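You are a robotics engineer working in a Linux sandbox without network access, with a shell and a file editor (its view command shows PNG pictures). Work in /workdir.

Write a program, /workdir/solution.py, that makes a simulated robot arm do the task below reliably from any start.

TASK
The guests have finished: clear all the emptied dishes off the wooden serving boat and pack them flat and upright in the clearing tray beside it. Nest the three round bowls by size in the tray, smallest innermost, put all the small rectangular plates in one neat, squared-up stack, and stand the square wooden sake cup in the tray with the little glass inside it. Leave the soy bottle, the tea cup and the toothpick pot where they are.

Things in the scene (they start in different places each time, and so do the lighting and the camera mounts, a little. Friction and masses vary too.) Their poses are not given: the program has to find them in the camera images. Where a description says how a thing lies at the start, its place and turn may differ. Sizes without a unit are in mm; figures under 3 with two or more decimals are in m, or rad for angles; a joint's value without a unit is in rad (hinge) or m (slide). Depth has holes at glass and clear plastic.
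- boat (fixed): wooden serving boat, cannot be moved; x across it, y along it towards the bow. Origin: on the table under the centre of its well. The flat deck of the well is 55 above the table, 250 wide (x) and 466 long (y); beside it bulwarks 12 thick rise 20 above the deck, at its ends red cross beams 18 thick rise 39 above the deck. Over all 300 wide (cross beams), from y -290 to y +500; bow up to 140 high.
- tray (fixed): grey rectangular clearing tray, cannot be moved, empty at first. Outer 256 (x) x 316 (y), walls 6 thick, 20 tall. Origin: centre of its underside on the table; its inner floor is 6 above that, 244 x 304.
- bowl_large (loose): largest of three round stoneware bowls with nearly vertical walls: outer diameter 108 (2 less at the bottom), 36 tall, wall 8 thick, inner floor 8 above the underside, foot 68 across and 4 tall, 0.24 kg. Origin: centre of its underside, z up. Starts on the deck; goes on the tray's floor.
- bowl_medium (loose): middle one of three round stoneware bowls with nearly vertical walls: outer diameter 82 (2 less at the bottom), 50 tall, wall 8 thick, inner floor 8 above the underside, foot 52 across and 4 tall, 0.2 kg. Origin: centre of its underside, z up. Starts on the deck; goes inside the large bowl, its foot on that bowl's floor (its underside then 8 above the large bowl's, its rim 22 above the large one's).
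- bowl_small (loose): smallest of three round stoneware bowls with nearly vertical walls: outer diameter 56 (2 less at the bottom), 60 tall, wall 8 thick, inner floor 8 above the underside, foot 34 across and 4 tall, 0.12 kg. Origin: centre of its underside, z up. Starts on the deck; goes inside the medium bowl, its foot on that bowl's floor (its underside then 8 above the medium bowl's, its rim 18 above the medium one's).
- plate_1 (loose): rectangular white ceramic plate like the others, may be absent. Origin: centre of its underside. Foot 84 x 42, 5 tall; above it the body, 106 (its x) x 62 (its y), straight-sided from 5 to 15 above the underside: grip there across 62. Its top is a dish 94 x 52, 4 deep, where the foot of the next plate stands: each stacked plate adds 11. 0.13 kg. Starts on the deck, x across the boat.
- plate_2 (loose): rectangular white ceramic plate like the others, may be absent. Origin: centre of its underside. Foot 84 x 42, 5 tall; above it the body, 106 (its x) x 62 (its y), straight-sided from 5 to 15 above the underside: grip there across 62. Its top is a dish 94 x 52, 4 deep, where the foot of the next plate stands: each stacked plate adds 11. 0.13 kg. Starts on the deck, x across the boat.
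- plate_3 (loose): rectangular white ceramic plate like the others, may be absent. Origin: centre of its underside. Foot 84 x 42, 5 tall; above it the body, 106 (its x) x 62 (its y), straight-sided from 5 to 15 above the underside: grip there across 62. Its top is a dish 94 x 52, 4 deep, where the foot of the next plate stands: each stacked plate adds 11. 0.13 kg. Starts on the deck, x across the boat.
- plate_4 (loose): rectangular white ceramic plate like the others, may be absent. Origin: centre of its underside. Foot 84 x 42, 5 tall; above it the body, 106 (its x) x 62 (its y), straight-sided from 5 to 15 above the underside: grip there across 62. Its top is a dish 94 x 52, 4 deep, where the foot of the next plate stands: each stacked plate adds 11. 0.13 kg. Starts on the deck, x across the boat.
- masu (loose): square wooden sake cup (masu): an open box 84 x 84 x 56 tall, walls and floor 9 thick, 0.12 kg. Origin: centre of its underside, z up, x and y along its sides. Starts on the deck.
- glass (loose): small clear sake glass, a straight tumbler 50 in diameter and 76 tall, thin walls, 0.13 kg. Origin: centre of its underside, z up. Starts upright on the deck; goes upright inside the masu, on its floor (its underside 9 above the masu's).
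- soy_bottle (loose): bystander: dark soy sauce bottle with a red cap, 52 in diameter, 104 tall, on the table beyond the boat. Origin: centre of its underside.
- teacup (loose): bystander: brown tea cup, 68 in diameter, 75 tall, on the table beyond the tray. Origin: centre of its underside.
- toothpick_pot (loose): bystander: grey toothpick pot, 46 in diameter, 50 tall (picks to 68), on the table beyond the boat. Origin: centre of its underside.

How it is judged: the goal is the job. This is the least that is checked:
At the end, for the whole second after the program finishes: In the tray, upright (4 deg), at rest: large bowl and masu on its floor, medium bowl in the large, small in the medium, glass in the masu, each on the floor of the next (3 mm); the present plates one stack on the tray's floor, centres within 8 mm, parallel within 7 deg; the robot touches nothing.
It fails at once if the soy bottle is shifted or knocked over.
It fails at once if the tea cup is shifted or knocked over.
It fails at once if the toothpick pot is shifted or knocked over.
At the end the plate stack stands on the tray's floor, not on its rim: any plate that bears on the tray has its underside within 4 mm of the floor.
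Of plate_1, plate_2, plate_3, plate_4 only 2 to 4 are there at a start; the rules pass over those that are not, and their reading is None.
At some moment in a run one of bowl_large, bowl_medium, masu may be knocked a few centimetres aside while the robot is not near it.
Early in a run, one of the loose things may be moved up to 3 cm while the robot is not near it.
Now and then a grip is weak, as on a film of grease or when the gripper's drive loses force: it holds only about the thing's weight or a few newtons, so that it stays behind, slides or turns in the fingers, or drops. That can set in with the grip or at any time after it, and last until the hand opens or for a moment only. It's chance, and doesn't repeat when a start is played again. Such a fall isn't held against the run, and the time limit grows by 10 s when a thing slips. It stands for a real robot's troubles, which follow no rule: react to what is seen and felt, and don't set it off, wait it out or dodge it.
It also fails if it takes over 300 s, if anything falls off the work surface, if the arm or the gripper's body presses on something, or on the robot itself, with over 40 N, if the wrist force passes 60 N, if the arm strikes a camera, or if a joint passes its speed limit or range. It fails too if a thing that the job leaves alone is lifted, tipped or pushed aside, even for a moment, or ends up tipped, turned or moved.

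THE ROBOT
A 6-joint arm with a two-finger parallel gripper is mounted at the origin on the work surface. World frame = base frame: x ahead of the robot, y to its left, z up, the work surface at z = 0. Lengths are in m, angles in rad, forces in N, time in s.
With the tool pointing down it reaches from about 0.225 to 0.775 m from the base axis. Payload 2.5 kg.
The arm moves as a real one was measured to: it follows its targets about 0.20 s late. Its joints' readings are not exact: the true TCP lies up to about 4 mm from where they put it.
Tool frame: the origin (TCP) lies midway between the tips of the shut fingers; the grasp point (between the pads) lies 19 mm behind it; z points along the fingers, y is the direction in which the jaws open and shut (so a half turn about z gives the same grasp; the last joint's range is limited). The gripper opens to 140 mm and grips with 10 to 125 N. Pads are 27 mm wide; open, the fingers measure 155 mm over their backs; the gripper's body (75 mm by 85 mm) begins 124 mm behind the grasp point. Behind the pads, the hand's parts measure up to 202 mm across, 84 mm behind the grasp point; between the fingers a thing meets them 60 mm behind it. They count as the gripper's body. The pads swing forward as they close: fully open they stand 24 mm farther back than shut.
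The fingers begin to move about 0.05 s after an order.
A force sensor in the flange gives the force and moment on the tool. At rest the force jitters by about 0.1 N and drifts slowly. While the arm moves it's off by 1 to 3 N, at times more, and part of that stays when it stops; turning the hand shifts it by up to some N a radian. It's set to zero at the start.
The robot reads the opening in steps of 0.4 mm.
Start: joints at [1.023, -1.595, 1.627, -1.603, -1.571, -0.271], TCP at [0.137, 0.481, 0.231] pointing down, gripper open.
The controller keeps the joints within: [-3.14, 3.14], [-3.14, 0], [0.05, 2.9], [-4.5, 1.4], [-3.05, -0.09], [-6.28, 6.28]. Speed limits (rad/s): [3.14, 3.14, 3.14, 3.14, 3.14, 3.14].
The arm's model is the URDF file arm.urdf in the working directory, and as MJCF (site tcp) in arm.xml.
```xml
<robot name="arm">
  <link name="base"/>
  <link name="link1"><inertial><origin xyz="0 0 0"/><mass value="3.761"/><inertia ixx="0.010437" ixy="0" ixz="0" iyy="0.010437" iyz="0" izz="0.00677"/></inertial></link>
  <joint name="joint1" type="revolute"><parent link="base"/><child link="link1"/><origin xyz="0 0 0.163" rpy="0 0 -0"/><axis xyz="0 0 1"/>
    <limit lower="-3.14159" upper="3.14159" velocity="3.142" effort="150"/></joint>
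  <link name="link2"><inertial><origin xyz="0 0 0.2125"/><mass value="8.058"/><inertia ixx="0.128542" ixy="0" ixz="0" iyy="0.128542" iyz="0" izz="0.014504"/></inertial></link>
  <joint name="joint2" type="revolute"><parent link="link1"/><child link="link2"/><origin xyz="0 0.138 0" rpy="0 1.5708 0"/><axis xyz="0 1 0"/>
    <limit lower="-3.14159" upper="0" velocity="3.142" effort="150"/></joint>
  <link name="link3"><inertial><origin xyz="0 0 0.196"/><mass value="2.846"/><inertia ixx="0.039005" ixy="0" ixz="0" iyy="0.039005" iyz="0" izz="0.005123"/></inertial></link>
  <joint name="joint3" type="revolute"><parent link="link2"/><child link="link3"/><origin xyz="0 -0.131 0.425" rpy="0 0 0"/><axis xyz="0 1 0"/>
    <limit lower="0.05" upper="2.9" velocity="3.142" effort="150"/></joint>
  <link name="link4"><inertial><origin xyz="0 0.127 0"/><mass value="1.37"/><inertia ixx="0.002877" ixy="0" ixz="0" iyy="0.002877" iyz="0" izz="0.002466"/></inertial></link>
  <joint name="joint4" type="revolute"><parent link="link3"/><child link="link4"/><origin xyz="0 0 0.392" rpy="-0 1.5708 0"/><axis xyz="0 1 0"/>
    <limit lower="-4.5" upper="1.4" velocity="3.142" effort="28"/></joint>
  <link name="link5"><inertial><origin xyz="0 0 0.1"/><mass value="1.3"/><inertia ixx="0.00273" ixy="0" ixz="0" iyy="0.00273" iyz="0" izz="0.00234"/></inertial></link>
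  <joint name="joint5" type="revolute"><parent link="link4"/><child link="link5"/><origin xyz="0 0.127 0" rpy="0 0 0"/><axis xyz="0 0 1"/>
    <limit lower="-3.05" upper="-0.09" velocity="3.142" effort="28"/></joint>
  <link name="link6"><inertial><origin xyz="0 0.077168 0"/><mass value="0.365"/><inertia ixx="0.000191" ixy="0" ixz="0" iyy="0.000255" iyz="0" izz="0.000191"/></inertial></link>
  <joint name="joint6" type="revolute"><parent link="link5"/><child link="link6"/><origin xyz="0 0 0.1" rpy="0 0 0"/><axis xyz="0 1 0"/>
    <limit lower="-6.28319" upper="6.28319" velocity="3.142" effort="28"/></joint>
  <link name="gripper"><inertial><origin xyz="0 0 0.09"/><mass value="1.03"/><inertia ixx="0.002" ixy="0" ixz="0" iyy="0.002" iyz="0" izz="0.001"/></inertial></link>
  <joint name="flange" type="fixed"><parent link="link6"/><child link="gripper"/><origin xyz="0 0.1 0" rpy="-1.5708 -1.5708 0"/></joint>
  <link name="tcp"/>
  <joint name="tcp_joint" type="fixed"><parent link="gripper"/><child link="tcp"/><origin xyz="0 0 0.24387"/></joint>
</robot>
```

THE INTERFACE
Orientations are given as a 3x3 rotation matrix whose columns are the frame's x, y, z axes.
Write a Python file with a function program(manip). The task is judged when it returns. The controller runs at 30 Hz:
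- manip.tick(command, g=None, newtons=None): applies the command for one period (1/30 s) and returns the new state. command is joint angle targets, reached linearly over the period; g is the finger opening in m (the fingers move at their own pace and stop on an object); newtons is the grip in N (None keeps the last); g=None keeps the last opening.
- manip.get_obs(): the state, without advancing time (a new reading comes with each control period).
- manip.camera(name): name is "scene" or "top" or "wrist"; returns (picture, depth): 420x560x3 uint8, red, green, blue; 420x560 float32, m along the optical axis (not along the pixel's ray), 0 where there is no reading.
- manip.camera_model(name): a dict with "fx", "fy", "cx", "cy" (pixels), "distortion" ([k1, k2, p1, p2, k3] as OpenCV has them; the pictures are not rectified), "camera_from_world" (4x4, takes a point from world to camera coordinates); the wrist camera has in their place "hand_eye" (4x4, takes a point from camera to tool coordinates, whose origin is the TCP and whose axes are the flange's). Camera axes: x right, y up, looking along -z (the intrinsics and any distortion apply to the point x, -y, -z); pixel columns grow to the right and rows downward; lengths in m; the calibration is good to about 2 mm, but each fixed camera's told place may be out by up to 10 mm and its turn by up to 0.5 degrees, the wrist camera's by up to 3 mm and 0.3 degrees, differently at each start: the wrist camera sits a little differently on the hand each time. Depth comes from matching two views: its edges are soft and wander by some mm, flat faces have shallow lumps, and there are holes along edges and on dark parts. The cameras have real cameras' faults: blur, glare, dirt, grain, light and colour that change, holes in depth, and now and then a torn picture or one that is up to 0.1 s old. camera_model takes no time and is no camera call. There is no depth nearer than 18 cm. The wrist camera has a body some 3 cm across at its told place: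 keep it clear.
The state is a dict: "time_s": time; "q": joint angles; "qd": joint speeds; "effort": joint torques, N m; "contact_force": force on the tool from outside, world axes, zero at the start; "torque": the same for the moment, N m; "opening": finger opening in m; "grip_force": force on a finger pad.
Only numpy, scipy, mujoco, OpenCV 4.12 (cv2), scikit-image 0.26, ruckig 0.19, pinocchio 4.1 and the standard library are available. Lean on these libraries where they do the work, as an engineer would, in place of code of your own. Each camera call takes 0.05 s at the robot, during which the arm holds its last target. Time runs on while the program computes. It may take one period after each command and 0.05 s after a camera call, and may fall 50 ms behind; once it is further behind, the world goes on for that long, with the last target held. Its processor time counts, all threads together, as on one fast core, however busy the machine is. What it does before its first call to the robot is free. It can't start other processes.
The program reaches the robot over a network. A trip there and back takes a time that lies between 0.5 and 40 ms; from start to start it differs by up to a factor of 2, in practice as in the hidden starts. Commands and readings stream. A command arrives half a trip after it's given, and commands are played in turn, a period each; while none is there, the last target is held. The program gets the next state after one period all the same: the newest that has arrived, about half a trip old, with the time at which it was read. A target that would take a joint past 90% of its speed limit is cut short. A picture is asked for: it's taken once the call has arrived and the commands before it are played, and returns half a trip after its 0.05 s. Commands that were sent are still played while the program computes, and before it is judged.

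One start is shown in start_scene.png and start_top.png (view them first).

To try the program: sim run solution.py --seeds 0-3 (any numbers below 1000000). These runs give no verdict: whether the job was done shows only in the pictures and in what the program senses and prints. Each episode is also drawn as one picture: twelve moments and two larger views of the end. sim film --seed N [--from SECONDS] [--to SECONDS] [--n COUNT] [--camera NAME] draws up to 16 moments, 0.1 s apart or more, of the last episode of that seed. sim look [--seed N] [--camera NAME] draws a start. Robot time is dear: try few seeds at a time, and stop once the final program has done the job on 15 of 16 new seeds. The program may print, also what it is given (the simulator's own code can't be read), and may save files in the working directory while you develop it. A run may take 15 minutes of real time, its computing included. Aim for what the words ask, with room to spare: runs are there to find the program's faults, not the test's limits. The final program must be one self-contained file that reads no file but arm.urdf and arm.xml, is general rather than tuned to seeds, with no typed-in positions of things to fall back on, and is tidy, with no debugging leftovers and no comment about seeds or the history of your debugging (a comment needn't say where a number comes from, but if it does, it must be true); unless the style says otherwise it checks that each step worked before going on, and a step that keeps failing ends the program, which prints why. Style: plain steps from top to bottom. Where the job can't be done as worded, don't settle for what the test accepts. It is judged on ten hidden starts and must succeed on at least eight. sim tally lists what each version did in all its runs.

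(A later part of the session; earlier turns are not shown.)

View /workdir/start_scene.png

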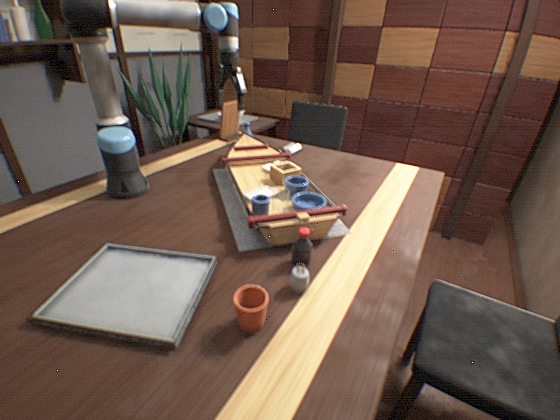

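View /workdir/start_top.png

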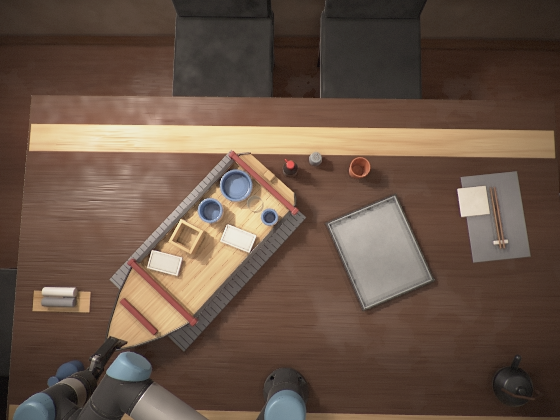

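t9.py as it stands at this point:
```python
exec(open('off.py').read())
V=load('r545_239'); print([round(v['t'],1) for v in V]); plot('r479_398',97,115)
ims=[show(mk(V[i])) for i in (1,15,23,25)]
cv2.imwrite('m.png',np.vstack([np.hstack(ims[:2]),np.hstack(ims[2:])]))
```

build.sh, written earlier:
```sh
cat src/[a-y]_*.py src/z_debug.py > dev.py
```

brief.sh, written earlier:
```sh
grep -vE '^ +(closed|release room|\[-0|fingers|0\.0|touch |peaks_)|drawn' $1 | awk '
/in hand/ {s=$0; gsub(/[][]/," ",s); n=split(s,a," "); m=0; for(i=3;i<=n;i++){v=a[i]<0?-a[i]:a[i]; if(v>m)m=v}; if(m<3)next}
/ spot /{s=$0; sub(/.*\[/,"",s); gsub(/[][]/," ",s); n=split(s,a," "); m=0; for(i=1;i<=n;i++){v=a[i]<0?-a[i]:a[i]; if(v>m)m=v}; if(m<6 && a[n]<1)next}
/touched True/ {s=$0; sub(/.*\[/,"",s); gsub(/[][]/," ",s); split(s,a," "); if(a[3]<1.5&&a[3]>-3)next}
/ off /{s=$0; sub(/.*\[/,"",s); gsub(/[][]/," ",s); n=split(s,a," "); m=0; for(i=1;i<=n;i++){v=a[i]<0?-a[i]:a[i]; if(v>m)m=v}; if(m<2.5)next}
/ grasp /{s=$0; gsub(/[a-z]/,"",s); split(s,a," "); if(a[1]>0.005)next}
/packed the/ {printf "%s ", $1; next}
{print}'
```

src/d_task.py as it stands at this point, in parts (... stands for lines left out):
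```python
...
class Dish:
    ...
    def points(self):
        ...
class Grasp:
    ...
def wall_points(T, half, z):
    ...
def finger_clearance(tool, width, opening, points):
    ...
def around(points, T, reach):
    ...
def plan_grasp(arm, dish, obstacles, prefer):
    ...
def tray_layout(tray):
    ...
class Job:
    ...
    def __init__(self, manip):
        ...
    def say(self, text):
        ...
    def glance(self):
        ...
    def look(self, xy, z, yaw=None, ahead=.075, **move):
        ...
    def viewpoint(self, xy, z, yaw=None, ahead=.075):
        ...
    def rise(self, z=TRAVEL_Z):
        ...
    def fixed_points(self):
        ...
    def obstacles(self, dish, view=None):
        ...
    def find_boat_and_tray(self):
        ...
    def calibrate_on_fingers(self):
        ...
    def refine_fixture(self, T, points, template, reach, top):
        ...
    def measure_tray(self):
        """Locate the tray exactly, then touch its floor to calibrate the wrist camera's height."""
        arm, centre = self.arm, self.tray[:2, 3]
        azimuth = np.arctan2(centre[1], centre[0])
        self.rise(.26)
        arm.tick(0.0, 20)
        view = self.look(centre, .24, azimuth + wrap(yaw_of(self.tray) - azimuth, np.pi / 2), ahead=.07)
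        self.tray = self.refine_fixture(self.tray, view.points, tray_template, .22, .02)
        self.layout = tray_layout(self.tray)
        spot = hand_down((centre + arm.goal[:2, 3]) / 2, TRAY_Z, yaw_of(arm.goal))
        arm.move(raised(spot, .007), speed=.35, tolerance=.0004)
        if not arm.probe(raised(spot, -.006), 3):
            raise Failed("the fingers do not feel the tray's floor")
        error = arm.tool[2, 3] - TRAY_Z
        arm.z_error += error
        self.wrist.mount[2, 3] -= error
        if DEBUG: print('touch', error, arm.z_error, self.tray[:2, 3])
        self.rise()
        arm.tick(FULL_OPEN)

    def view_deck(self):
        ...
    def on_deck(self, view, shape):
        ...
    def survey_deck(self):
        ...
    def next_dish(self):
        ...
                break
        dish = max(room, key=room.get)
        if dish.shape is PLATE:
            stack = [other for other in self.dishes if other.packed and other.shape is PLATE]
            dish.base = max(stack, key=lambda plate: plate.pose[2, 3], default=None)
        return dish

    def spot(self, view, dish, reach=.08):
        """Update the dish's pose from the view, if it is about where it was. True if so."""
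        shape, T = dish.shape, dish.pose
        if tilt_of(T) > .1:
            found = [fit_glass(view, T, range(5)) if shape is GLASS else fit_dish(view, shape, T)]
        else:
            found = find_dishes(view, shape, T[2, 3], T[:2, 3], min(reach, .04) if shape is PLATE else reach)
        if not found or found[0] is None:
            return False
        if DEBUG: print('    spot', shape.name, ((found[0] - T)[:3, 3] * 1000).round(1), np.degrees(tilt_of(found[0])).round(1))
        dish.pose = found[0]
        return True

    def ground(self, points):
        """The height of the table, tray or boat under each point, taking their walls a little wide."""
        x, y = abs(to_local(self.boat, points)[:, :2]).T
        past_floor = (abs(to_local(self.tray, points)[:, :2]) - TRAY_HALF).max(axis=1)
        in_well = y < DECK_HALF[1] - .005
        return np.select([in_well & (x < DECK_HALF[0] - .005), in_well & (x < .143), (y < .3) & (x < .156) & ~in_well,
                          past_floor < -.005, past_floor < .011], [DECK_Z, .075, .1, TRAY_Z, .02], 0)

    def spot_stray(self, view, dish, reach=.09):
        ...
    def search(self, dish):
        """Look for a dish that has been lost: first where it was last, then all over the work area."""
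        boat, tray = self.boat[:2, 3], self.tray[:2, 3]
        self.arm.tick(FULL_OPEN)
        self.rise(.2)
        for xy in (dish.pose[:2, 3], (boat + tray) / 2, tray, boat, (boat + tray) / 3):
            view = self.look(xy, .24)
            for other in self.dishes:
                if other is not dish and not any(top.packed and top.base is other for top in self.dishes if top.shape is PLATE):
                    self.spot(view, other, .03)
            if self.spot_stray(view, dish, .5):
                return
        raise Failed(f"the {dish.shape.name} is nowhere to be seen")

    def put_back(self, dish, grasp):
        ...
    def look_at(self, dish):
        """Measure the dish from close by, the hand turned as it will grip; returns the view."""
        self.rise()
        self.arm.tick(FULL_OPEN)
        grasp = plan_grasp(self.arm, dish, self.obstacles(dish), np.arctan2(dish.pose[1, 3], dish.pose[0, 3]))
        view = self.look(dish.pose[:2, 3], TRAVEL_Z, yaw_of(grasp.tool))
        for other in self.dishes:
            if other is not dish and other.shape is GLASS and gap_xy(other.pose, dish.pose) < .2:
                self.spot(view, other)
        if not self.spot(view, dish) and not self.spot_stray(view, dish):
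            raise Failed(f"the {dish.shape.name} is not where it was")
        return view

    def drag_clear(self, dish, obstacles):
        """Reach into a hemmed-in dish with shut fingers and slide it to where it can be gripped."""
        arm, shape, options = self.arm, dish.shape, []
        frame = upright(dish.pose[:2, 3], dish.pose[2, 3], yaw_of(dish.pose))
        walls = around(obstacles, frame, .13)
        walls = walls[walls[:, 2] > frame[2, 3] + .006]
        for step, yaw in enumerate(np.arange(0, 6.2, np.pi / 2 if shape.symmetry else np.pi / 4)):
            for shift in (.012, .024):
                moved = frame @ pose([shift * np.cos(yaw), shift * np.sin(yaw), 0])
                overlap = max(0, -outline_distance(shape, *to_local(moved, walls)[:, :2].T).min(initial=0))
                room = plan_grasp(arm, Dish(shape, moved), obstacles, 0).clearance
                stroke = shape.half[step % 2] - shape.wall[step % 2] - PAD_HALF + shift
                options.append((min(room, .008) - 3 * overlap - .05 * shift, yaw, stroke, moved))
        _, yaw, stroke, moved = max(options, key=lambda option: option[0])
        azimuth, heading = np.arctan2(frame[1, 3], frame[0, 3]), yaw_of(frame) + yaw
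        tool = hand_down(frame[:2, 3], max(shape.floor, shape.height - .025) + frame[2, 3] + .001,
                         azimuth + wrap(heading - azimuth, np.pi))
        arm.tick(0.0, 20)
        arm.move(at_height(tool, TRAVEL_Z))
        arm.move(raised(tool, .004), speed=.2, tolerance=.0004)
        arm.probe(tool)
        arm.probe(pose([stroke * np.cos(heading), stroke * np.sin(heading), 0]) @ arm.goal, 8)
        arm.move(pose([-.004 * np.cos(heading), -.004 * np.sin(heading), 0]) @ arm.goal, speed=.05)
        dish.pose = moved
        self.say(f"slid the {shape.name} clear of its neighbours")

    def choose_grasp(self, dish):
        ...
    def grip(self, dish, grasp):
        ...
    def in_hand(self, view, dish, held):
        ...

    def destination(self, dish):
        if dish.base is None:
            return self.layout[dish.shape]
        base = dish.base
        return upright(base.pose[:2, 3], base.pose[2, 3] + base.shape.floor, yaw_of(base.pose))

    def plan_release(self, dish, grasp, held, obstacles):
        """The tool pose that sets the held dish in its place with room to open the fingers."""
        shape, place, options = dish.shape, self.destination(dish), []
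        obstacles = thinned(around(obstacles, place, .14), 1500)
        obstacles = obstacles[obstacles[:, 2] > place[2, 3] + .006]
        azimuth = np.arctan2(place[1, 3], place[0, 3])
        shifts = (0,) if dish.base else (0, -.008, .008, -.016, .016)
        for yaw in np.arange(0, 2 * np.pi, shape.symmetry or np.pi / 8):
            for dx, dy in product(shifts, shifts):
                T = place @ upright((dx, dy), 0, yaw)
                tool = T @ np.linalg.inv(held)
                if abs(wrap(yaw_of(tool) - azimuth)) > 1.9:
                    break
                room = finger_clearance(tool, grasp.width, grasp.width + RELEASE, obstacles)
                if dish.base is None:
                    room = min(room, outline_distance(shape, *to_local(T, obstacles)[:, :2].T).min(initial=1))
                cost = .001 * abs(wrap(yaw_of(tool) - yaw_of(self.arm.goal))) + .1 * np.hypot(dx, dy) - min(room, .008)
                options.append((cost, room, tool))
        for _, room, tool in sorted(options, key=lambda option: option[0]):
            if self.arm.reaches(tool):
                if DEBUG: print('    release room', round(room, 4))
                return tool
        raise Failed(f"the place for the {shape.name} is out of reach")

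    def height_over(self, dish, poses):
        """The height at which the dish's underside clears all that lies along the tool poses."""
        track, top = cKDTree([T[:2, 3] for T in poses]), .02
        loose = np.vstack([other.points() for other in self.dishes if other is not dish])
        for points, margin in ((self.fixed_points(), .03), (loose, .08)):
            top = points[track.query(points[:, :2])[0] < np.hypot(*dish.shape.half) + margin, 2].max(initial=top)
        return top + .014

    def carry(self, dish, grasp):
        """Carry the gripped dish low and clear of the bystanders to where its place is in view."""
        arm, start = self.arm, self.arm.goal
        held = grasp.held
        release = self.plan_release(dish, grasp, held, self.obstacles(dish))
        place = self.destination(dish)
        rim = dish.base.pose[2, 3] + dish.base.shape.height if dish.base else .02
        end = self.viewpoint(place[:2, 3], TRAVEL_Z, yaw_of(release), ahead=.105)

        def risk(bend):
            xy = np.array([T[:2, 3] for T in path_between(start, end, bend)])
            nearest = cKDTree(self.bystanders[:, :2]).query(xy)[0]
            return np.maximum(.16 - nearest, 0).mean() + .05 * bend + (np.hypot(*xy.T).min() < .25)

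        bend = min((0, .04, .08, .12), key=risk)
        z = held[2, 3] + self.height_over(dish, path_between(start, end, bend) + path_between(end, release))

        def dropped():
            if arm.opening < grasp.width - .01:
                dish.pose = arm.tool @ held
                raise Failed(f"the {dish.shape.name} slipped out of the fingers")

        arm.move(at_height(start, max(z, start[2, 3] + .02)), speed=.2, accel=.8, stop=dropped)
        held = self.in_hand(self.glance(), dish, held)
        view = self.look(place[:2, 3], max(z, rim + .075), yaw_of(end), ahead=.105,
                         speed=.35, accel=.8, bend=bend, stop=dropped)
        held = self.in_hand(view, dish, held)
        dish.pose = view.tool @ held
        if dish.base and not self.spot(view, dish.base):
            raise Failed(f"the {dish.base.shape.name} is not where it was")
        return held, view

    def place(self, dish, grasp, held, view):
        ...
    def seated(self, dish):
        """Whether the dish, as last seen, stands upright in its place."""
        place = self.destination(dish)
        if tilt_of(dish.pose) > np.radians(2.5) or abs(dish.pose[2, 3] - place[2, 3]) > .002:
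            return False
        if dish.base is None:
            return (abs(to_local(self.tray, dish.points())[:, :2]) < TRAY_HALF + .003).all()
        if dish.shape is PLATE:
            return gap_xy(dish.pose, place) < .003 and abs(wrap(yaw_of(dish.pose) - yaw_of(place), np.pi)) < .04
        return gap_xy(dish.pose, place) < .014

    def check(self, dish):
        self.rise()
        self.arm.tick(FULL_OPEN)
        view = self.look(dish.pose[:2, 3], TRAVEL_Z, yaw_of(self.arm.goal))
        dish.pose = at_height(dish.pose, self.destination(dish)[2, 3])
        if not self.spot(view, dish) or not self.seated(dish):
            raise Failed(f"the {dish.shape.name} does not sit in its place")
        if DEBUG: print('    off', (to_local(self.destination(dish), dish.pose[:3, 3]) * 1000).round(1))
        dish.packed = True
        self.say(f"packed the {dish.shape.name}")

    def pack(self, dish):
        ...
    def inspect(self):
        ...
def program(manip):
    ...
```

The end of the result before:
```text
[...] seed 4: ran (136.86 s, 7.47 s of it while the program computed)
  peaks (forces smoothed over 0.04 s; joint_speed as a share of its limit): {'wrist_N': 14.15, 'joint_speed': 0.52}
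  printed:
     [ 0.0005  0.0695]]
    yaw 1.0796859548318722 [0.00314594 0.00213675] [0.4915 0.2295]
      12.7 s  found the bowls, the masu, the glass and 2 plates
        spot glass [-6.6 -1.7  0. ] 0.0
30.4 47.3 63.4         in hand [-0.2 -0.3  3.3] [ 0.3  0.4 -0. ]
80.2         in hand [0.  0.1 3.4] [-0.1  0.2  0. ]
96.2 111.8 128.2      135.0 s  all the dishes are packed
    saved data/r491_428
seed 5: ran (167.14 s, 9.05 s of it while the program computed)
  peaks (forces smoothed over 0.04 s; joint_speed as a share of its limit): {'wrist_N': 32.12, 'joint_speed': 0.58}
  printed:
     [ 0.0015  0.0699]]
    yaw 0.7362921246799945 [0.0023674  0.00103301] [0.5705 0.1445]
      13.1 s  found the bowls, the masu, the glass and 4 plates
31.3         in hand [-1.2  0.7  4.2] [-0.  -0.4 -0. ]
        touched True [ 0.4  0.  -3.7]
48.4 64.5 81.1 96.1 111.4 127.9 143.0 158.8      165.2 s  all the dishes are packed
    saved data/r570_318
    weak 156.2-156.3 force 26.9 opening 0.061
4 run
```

```bash
cd /workdir; cat > t9.py <<'E'
exec(open('off.py').read())
V=load('r461_249'); print([round(v['t'],1) for v in V]); plot('r461_249',100,110)
ims=[show(mk(V[i])) for i in (0,6,8,9)]
cv2.imwrite('m.png',np.vstack([np.hstack(ims[:2]),np.hstack(ims[2:])]))
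w=mk(V[9]); w.level(job.boat,job.tray); T=job.dishes[0].pose; print(T[:3,3]*1000, rim_seen(w,MASU,T), fit_dish(w,MASU,T))
E
python3 t9.py; sed -n '/seed 4/,/seed 5/p' out.txt | head -60
```

View /workdir/m.png

View /workdir/m2.png

```text
[5.4, 11.7, 13.2, 18.7, 22.6, 25.2, 31.4, 33.3, 37.0, 39.4, 48.8, 51.0, 54.7, 57.1, 66.2, 68.6, 72.2, 74.7, 84.1, 86.7, 90.4, 92.7, 102.2, 104.6, 109.6, 112.0]
[ 499.8 -329.8    5.9] -2.0 None
seed 4: ran (136.86 s, 7.47 s of it while the program computed)
  peaks (forces smoothed over 0.04 s; joint_speed as a share of its limit): {'wrist_N': 14.15, 'joint_speed': 0.52}
  printed:
    0.07782887667417526 0.008031290955841541 [0.4925 0.2325] [ 0.5325 -0.4275]
    fingers [[-0.0001 -0.0705]
     [ 0.0005  0.0695]]
    touch 0.002324177114419325 0.0025792708099330658 [ 0.5415 -0.4285]
    yaw 1.0796859548318722 [0.00314594 0.00213675] [0.4915 0.2295]
      12.7 s  found the bowls, the masu, the glass and 2 plates
        spot glass [-6.6 -1.7  0. ] 0.0
        spot masu [ 0.6 -2.8 -0.1] 0.2
        grasp masu 0.0075 0.084 0.096 [0.662 0.149 0.068]
        closed 0.0831 37.8
        release room 0.0156
        in hand [-0.3  0.3 -0.2] [-0.5 -0.4  0.2]
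        in hand [ 0.  -0.1  0. ] [ 0.   0.  -0.1]
        release room 0.0146
        touched True [ 0.1 -0.1  0.5]
        spot masu [-0.3  1.3 -0.3] 0.2
        off [ 1.2 -0.3 -0.3]
      30.4 s  packed the masu
        spot glass [1.6 0.5 0. ] 0.0
        grasp glass 0.0123 0.0494 0.061399999999999996 [0.544 0.045 0.105]
        closed 0.0486 35.2
        release room 0.0101
        in hand [-1.1  0.5  1.7] [-0.3 -0.9 -0. ]
        in hand [-0.1  0.   0.5] [-0.  0. -0.]
        spot masu [ 0.3  0.5 -0.1] 0.2
        release room 0.0132
        touched True [ 0.1  0.2 -1.9]
        spot glass [ 0.6  2.1 -0. ] 0.0
        off [ 1.4  1.9 -0. ]
      47.3 s  packed the glass
        spot large bowl [ 1.4 -2.4  0. ] 0.0
        grasp large bowl 0.0121 0.108 0.12 [0.5   0.32  0.054]
        closed 0.1046 39.9
        release room 0.02
        in hand [-0.4  0.1 -0. ] [-0.3  0.4 -0. ]
        in hand [ 0.1 -0.1  0.2] [ 0.1  0.1 -0. ]
        release room 0.0202
        touched True [-0.   0.   0.2]
        spot large bowl [-0.1  0.5 -0.2] 0.0
        off [ 0.5 -0.  -0.2]
      63.4 s  packed the large bowl
        spot medium bowl [-0.4 -0.9  0.2] 0.1
        grasp medium bowl 0.0443 0.082 0.094 [0.42  0.218 0.08 ]
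        closed 0.0804 35.4
        release room 0.0078
        in hand [-0.  -0.2  0.3] [-0.3  0.3  0. ]
        in hand [-0.2 -0.3  3.3] [ 0.3  0.4 -0. ]
        spot large bowl [ 0.1  0.  -0. ] 0.0
        release room 0.0125
        touched True [-0.   0.1  0.2]
        spot medium bowl [ 0.2  0.4 -0. ] 0.1
        off [ 0.1  0.4 -0. ]
      80.2 s  packed the medium bowl
        spot small bowl [-2.3 -3.5  0.1] 0.1
        grasp small bowl 0.05 0.056 0.068 [0.551 0.107 0.098]
        closed 0.0525 35.9
        release room 0.0078
```

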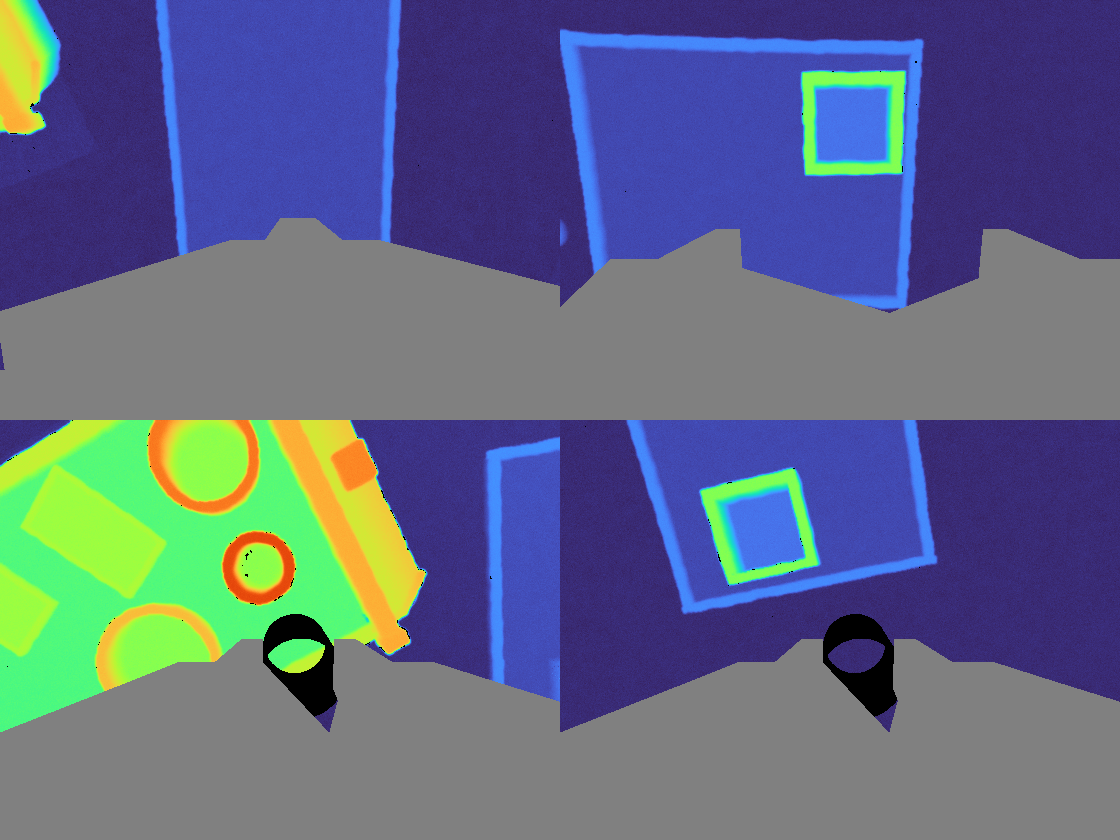

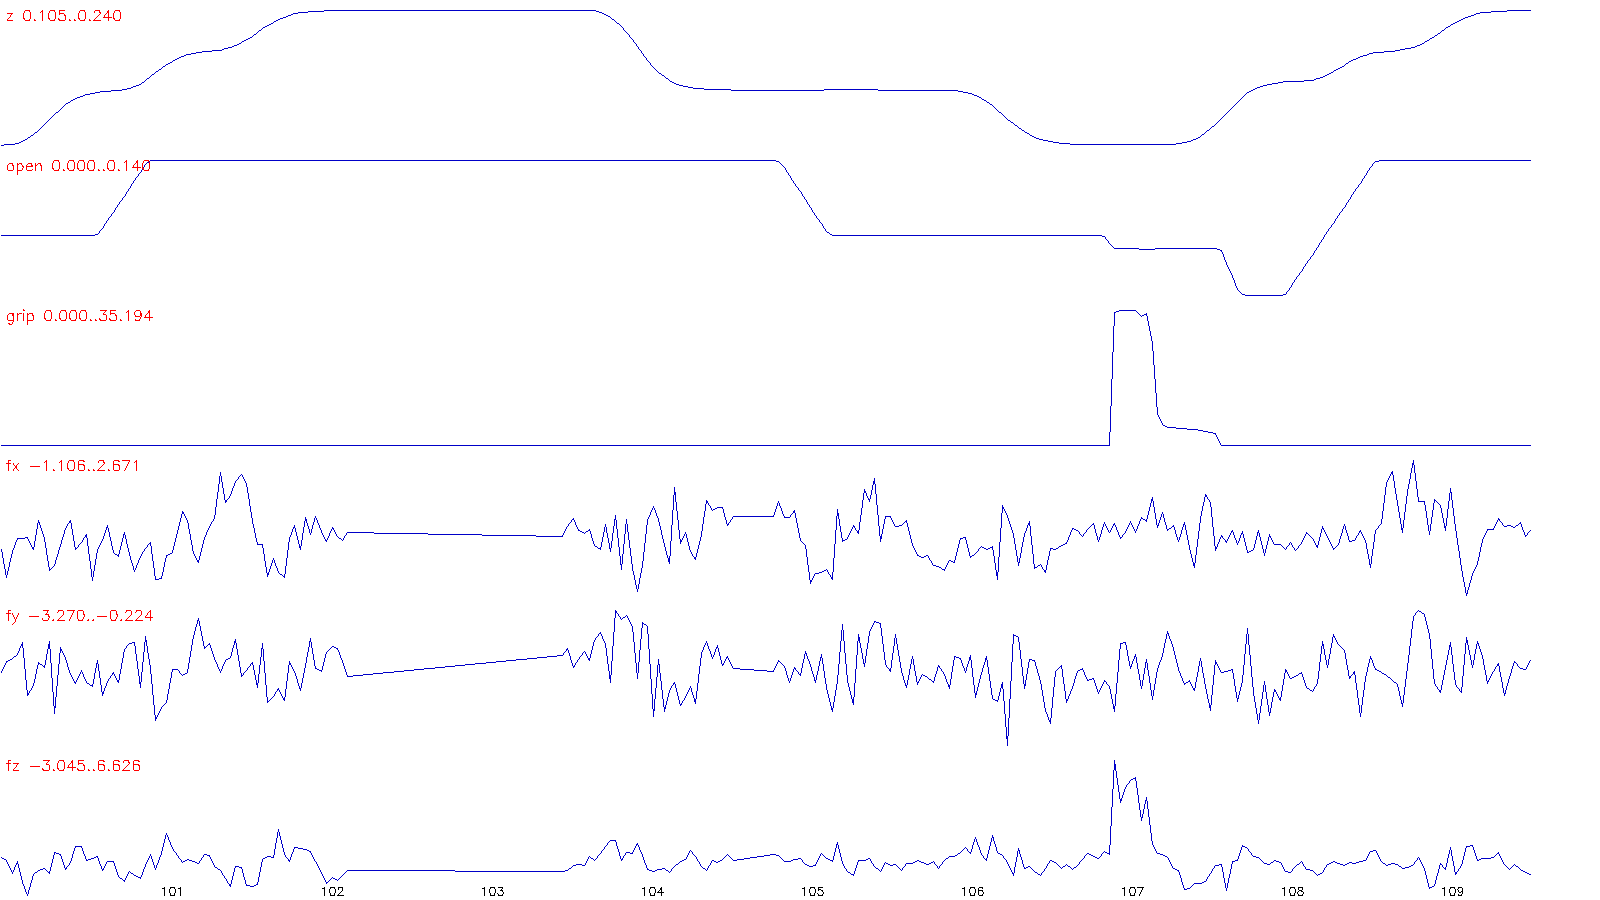

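```bash
cd /workdir; python3 - <<'E'
exec(open('ed.py').read())
f='src/d_task.py'
sub(f,'''        arm.tick(0.0, 20)
        view = self.look(centre, .24, azimuth + wrap(yaw_of(self.tray) - azimuth, np.pi / 2), ahead=.07)
''','''        view = self.look(centre, .26, azimuth + wrap(yaw_of(self.tray) - azimuth, np.pi), ahead=.08)
''','''        arm.move(raised(spot, .007), speed=.35''','''        arm.tick(0.0, 20)
        arm.move(raised(spot, .007), speed=.35''')
between(f,"    def spot(self","    def ground",'''    def spot(self, view, dish):
        """Update the dish's pose from the view, if it still stands at the same height. True if so."""
        shape, T = dish.shape, dish.pose
        if tilt_of(T) > .1:
            return self.spot_stray(view, dish)
        twins = [other for other in self.dishes if other.shape is shape and abs(other.pose[2, 3] - T[2, 3]) < .005]
        found = find_dishes(view, shape, T[2, 3], T[:2, 3], .15 if len(twins) == 1 else .07, min(len(twins), 2))
        found = [P for P in found if min(twins, key=lambda twin: gap_xy(twin.pose, P)) is dish]
        if not found:
            return False
        if DEBUG: print('    spot', shape.name, ((found[0] - T)[:3, 3] * 1000).round(1), np.degrees(tilt_of(found[0])).round(1))
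        dish.pose = found[0]
        return True

''')
between(f,"    def plan_release","    def height_over",'''    def free_places(self, shape, obstacles):
        """Places on the tray's floor for the shape: its own if that is free, else the best ones left."""
        own, places = self.layout[shape], []
        obstacles = thinned(around(obstacles[obstacles[:, 2] > TRAY_Z + .006], self.tray, .21), 1200)
        for yaw in (0, np.pi / 2) if shape is PLATE else (0,):
            frame = own @ upright((0, 0), 0, yaw)
            shifts = np.array(list(product(np.arange(-.24, .24, .008), repeat=2)))
            centres = to_local(self.tray, to_world(frame, np.c_[shifts, 0 * shifts[:, 0]]))
            shifts = shifts[(abs(centres[:, :2]) < TRAY_HALF - min(shape.half)).all(axis=1)]
            x, y, _ = to_local(frame, obstacles).T
            room = outline_distance(shape, x - shifts[:, :1], y - shifts[:, 1:]).min(axis=1)
            costs = .03 * np.hypot(*shifts.T) + .001 * yaw - np.minimum(room, .018)
            places += [(costs[i], frame @ pose([*shifts[i], 0])) for i in np.argsort(costs)[:8] if room[i] > .001]
        return places

    def plan_release(self, dish, grasp, held, obstacles):
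        """The tool pose that sets the held dish in its place with room to open the fingers."""
        shape, options = dish.shape, []
        for cost, place in [(0, self.destination(dish))] if dish.base else self.free_places(shape, obstacles):
            near = thinned(around(obstacles[obstacles[:, 2] > place[2, 3] + .006], place, .12), 1500)
            for yaw in np.arange(0, 2 * np.pi, shape.symmetry or np.pi / 8):
                tool = place @ upright((0, 0), 0, yaw) @ np.linalg.inv(held)
                if abs(wrap(yaw_of(tool) - np.arctan2(place[1, 3], place[0, 3]))) < 1.9:
                    room = finger_clearance(tool, grasp.width, grasp.width + RELEASE, near)
                    swing = abs(wrap(yaw_of(tool) - yaw_of(self.arm.goal)))
                    options.append((cost + .0015 * swing - 2 * min(room, .006), tool))
        for _, tool in sorted(options, key=lambda option: option[0]):
            if self.arm.reaches(tool):
                return tool
        raise Failed(f"there is no place for the {shape.name} within reach")

''')
sub(f,"self.spot(view, other, .03)","self.spot(view, other)",
"        place = self.destination(dish)\n        rim =","        place = release @ held\n        rim =",
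'''        if dish.base and not self.spot(view, dish.base):
            raise Failed(f"the {dish.base.shape.name} is not where it was")
''','''        if dish.base and not self.spot(view, dish.base):
            view = self.look(place[:2, 3], .26, yaw_of(end), ahead=.105, speed=.2, accel=.8, stop=dropped)
            if not self.spot(view, dish.base):
                raise Failed(f"the {dish.base.shape.name} is not where it was")
''',
'''        def dropped():
''','''        if DEBUG: sab = sabotage(dish)
        def dropped():
            if DEBUG: sab(arm, grasp)
''',
"        if DEBUG: print('    off', (to_local(self.destination(dish), dish.pose[:3, 3]) * 1000).round(1))",
"        if DEBUG and dish.base: print('    off', (to_local(self.destination(dish), dish.pose[:3, 3]) * 1000).round(1))")
s=open('src/z_debug.py').read()
s+='''
SAB = {}
def sabotage(dish):
    n = [SAB[dish.shape.name].pop(0) if SAB.get(dish.shape.name) else -1]
    def f(arm, grasp):
        n[0] -= 1
        if n[0] == 0: print('   >>> test drop at', arm.tool[:3, 3].round(3), arm.state['time_s']); arm.tick(grasp.width + .004)
        if n[0] == -5 and arm.state['grip_force'] < 1: arm.tick(0.0)
    return f
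'''
open('src/z_debug.py','w').write(s)
E
sh build.sh; (cat dev.py; echo "SAB.update({'masu':[60,50],'glass':[55,45],'large bowl':[55],'medium bowl':[55,45],'small bowl':[55,45],'plate':[55,45]})") > drop.py; sim run drop.py --seeds 3,6 > out.txt; sh brief.sh out.txt
```

```text
seed 3: ran (57.91 s, 16.0 s of it while the program computed)
  peaks (forces smoothed over 0.04 s; joint_speed as a share of its limit): {'wrist_N': 17.22, 'joint_speed': 0.69}
  printed:
    yaw 0.8940883831972049 [0.00245213 0.00192897] [0.4605 0.2755]
      12.5 s  found the bowls, the masu, the glass and 4 plates
       >>> test drop at [0.464 0.161 0.166] 22.0333
      22.4 s  the masu slipped out of the fingers
        stray masu [-0.02  0.09  0.15  0.26] (array([0.481, 0.105, 0.123]), np.float64(65.7))
        stray masu [0.09 0.21 0.33 0.95] (array([0.439, 0.141, 0.14 ]), np.float64(115.4))
        stray masu [0.3  0.34 0.5  0.5 ] (array([0.475, 0.102, 0.124]), np.float64(65.0))
        stray masu [0.3  0.34 0.5  0.5 ] (array([0.475, 0.102, 0.124]), np.float64(65.0))
      30.3 s  the masu is not where it was
        stray masu [0.05 0.27 0.27 0.52] (array([0.475, 0.102, 0.124]), np.float64(65.2))
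        stray masu [0.02 0.03 0.11 0.95] (array([0.44 , 0.141, 0.14 ]), np.float64(115.3))
        stray masu [0.15 0.28 0.28 0.3 ] (array([0.479, 0.107, 0.123]), np.float64(65.0))
        stray masu [0.15 0.28 0.28 0.3 ] (array([0.479, 0.107, 0.123]), np.float64(65.0))
      39.9 s  the masu is not where it was
        stray masu [0.09 0.24 0.24 0.49] (array([0.475, 0.102, 0.124]), np.float64(65.0))
        stray masu [0.27 0.29 0.53 0.53] (array([0.482, 0.11 , 0.12 ]), np.float64(64.4))
        stray masu [] False
        stray masu [0.18 0.19 0.25 0.25] (array([0.474, 0.107, 0.12 ]), np.float64(70.5))
        stray masu [0.03 0.2  0.21 0.56] (array([0.476, 0.108, 0.118]), np.float64(67.2))
      54.4 s  stopped: the masu is nowhere to be seen
    saved data/r460_243
seed 6: ran (89.18 s, 12.78 s of it while the program computed)
  peaks (forces smoothed over 0.04 s; joint_speed as a share of its limit): {'wrist_N': 20.9, 'joint_speed': 0.38}
  printed:
    yaw 1.0008971416146197 [0.0026336  0.00245093] [0.4735 0.2695]
      13.6 s  found the bowls, the masu, the glass and 3 plates
       >>> test drop at [0.465 0.304 0.158] 23.0583
      23.4 s  the masu slipped out of the fingers
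        spot medium bowl [ 1.9 25.8  0.1] 0.1
        stray masu [-0.24  0.83  0.83  0.83] (array([0.499, 0.243, 0.091]), np.float64(0.2))
       >>> test drop at [0.529 0.156 0.158] 32.525
      35.2 s  the masu is not seen in the hand
        spot large bowl [14.5 43.   0.2] 0.2
        stray masu [0.33 0.93 0.99 0.99] (array([0.502, 0.255, 0.091]), np.float64(0.1))
58.7        >>> test drop at [0.587 0.135 0.179] 66.075
      66.4 s  the glass slipped out of the fingers
        stray glass [0.73 0.83 0.84 0.89] (array([ 0.582, -0.198,  0.02 ]), np.float64(89.0))
        stray glass [0.9  0.94 0.98 0.99] (array([ 0.581, -0.197,  0.018]), np.float64(88.7))
      70.7 s  the glass has fallen over
        stray glass [0.89 0.9  0.97 0.99] (array([ 0.581, -0.197,  0.018]), np.float64(88.2))
        stray glass [0.86 0.89 0.96 0.99] (array([ 0.581, -0.197,  0.018]), np.float64(87.3))
      74.8 s  the glass has fallen over
        stray glass [0.86 0.91 0.94 0.99] (array([ 0.581, -0.196,  0.017]), np.float64(87.4))
        stray glass [0.88 0.9  0.98 0.99] (array([ 0.581, -0.196,  0.017]), np.float64(86.2))
      79.2 s  the glass has fallen over
        stray glass [0.89 0.9  0.99 0.99] (array([ 0.581, -0.197,  0.02 ]), np.float64(89.2))
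        stray glass [0.9  0.9  0.97 0.98] (array([ 0.581, -0.196,  0.018]), np.float64(86.2))
      83.4 s  the glass has fallen over
        stray glass [0.89 0.9  0.98 0.99] (array([ 0.581, -0.197,  0.02 ]), np.float64(89.2))
      85.8 s  stopped: the glass could not be packed in 5 tries
    saved data/r473_415
    weak 32.7-32.8 force 0.3 opening 0.088
2 run
```

```bash
cd /workdir; sim film --seed 3 --from 21.8 --to 24 --n 8 --camera wrist; sim film --seed 6 --from 65.8 --to 70.6 --n 12 --camera wrist; ls -t pics | head -4
```

```text
picture: /workdir/pics/part_0_3.png
picture: /workdir/pics/part_1_6.png
part_1_6.png
part_0_3.png
film_15_6.png
film_15_3.png
```

View /workdir/pics/part_0_3.png

View /workdir/pics/part_1_6.png

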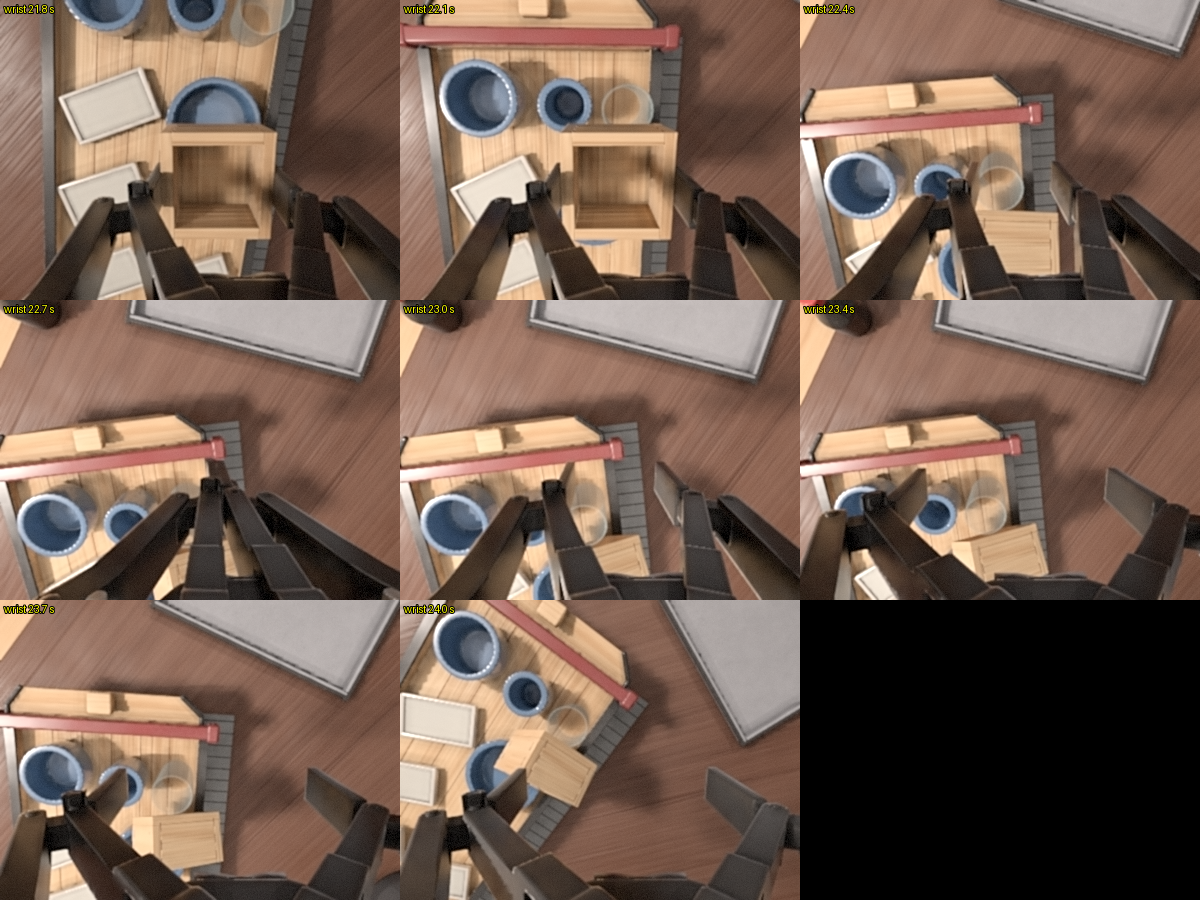

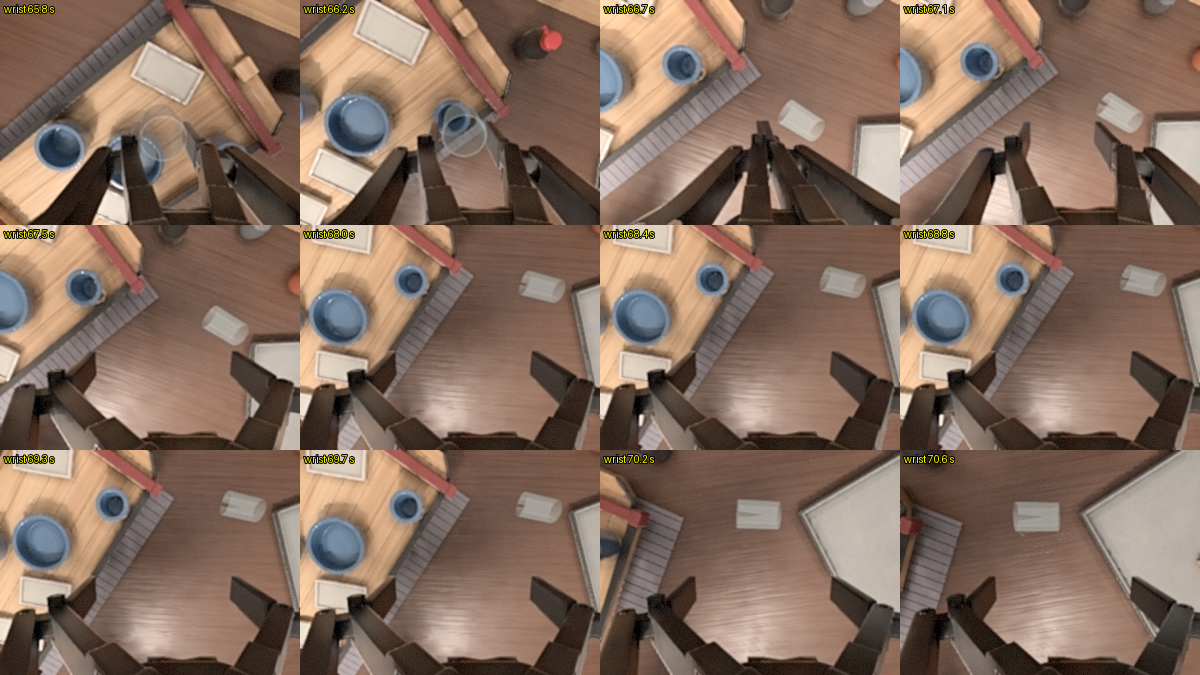

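```bash
cd /workdir; rm data/r461_249* data/r570* data/r491*; sim run dev.py --seeds 3,6-12 > out.txt; sh brief.sh out.txt
```

```text
seed 3: ran (174.17 s, 12.07 s of it while the program computed)
  peaks (forces smoothed over 0.04 s; joint_speed as a share of its limit): {'wrist_N': 17.48, 'joint_speed': 0.67}
  printed:
    yaw 0.8659584247867502 [0.00246898 0.00175091] [0.4615 0.2755]
      12.9 s  found the bowls, the masu, the glass and 4 plates
30.3         in hand [-1.5  0.5  4. ] [-0.1 -0.6 -0. ]
        spot masu [-26.5  80.1  -0. ] 0.1
        touched True [ 0.3  0.1 -3.1]
46.3 60.6 76.4 91.8       97.6 s  the plate slipped out of the fingers
        stray plate [1. 1. 1. 1.] (array([0.479, 0.362, 0.055]), np.float64(0.1))
        in hand [ 0.2 -0.   3.9] [ 0.3 -0.1 -0. ]
116.7 132.3 148.9 165.2      172.0 s  all the dishes are packed
    saved data/r461_243
    weak 97.2-97.5 force 6.3 opening 0.062
    weak 108.2-108.3 force 11.6 opening 0.061
seed 6: ran (157.2 s, 8.62 s of it while the program computed)
  peaks (forces smoothed over 0.04 s; joint_speed as a share of its limit): {'wrist_N': 21.08, 'joint_speed': 0.36}
  printed:
    yaw 0.9828942749473359 [0.00260714 0.00239317] [0.4755 0.2695]
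      13.3 s  found the bowls, the masu, the glass and 3 plates
31.7         in hand [ 0.1 -0.1  3.6] [0.1 0.  0. ]
50.0         spot large bowl [11.8 46.   0.1] 0.0
65.7         spot medium bowl [ 1.8 26.   0.1] 0.0
83.6 99.3 115.6 131.8 148.1      155.2 s  all the dishes are packed
    saved data/r475_415
seed 7: ran (165.65 s, 9.49 s of it while the program computed)
  peaks (forces smoothed over 0.04 s; joint_speed as a share of its limit): {'wrist_N': 21.99, 'joint_speed': 0.68}
  printed:
    yaw 1.0894182787886906 [0.00364727 0.001158  ] [0.5295 0.1585]
      13.3 s  found the bowls, the masu, the glass and 4 plates
31.3 47.9 62.6         spot medium bowl [-23.2 -15.9   0.1] 0.1
79.0 94.0 109.9 126.0 141.7 156.9      163.7 s  all the dishes are packed
    saved data/r529_386
seed 8: ran (136.55 s, 8.92 s of it while the program computed)
  peaks (forces smoothed over 0.04 s; joint_speed as a share of its limit): {'wrist_N': 18.16, 'joint_speed': 0.49}
  printed:
    yaw 0.7277994523823751 [0.00189306 0.00173223] [0.5055 0.2515]
      13.4 s  found the bowls, the masu, the glass and 2 plates
31.0         in hand [-3.8 -0.1  1.5] [ 0.1 -3.1  0. ]
        spot masu [ 6.2 83.9  0.2] 0.1
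47.9 63.2 79.4 95.0 111.0 127.7      134.5 s  all the dishes are packed
    saved data/r505_324
    weak 36.1-39.2 force 13.8 opening 0.048
    weak 84.1-84.3 force 5.0 opening 0.054
    weak 108.6-108.9 force 0.3 opening 0.072
seed 9: ran (140.04 s, 7.03 s of it while the program computed)
  peaks (forces smoothed over 0.04 s; joint_speed as a share of its limit): {'wrist_N': 27.08, 'joint_speed': 0.46}
  printed:
    yaw 0.9139479810480856 [0.00223957 0.00227228] [0.4845 0.3055]
      12.2 s  found the bowls, the masu, the glass and 2 plates
29.4 46.1 60.7 77.2 92.1       97.5 s  the plate slipped out of the fingers
        stray plate [1. 1. 1. 1.] (array([0.402, 0.302, 0.055]), np.float64(0.2))
115.7 131.4         spot masu [-11.9   9.8  -0. ] 0.0
        spot glass [-12.2  10.    0. ] 0.0
     138.1 s  all the dishes are packed
    saved data/r484_237
    weak 97.1-97.5 force 9.6 opening 0.061
seed 10: ran (134.32 s, 5.94 s of it while the program computed)
  peaks (forces smoothed over 0.04 s; joint_speed as a share of its limit): {'wrist_N': 25.51, 'joint_speed': 0.56}
  printed:
    yaw 0.9468830022485579 [0.00249316 0.00217944] [0.4525 0.2555]
      12.6 s  found the bowls, the masu, the glass and 2 plates
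29.1 45.8 60.9         spot medium bowl [ 50.2 -16.1   0.1] 0.0
78.0 93.7 109.9 125.7      132.3 s  all the dishes are packed
    saved data/r452_315
    weak 18.5-18.6 force 3.3 opening 0.083
seed 11: ran (149.87 s, 7.62 s of it while the program computed)
  peaks (forces smoothed over 0.04 s; joint_speed as a share of its limit): {'wrist_N': 20.94, 'joint_speed': 0.65}
  printed:
    yaw 0.8919391582383593 [0.00219414 0.00221004] [0.5215 0.1735]
      12.5 s  found the bowls, the masu, the glass and 3 plates
30.8         in hand [-1.4  0.9  3.6] [-0.3 -0.5 -0. ]
        spot masu [60.2 15.4 -0.1] 0.3
48.1 62.7 79.2 94.2 110.1 126.0 141.4      147.9 s  all the dishes are packed
    saved data/r521_396
seed 12: ran (134.24 s, 6.22 s of it while the program computed)
  peaks (forces smoothed over 0.04 s; joint_speed as a share of its limit): {'wrist_N': 25.77, 'joint_speed': 0.68}
  printed:
     [ 0.0001  0.0688]]
    yaw 0.8558230436312662 [0.00177172 0.00240487] [0.5225 0.2365]
      13.0 s  found the bowls, the masu, the glass and 2 plates
30.9         spot glass [10.8 -4.4  0. ] 0.0
47.9         spot large bowl [63.3  3.9  0.1] 0.1
62.8         spot medium bowl [ 6.4  0.1 -0. ] 0.1
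79.3 94.4 110.0         in hand [-0.   0.   3.6] [ 0.4  0.1 -0.1]
125.8      132.4 s  all the dishes are packed
    saved data/r522_305
    weak 116.5-116.6 force 11.3 opening 0.061
8 run
```

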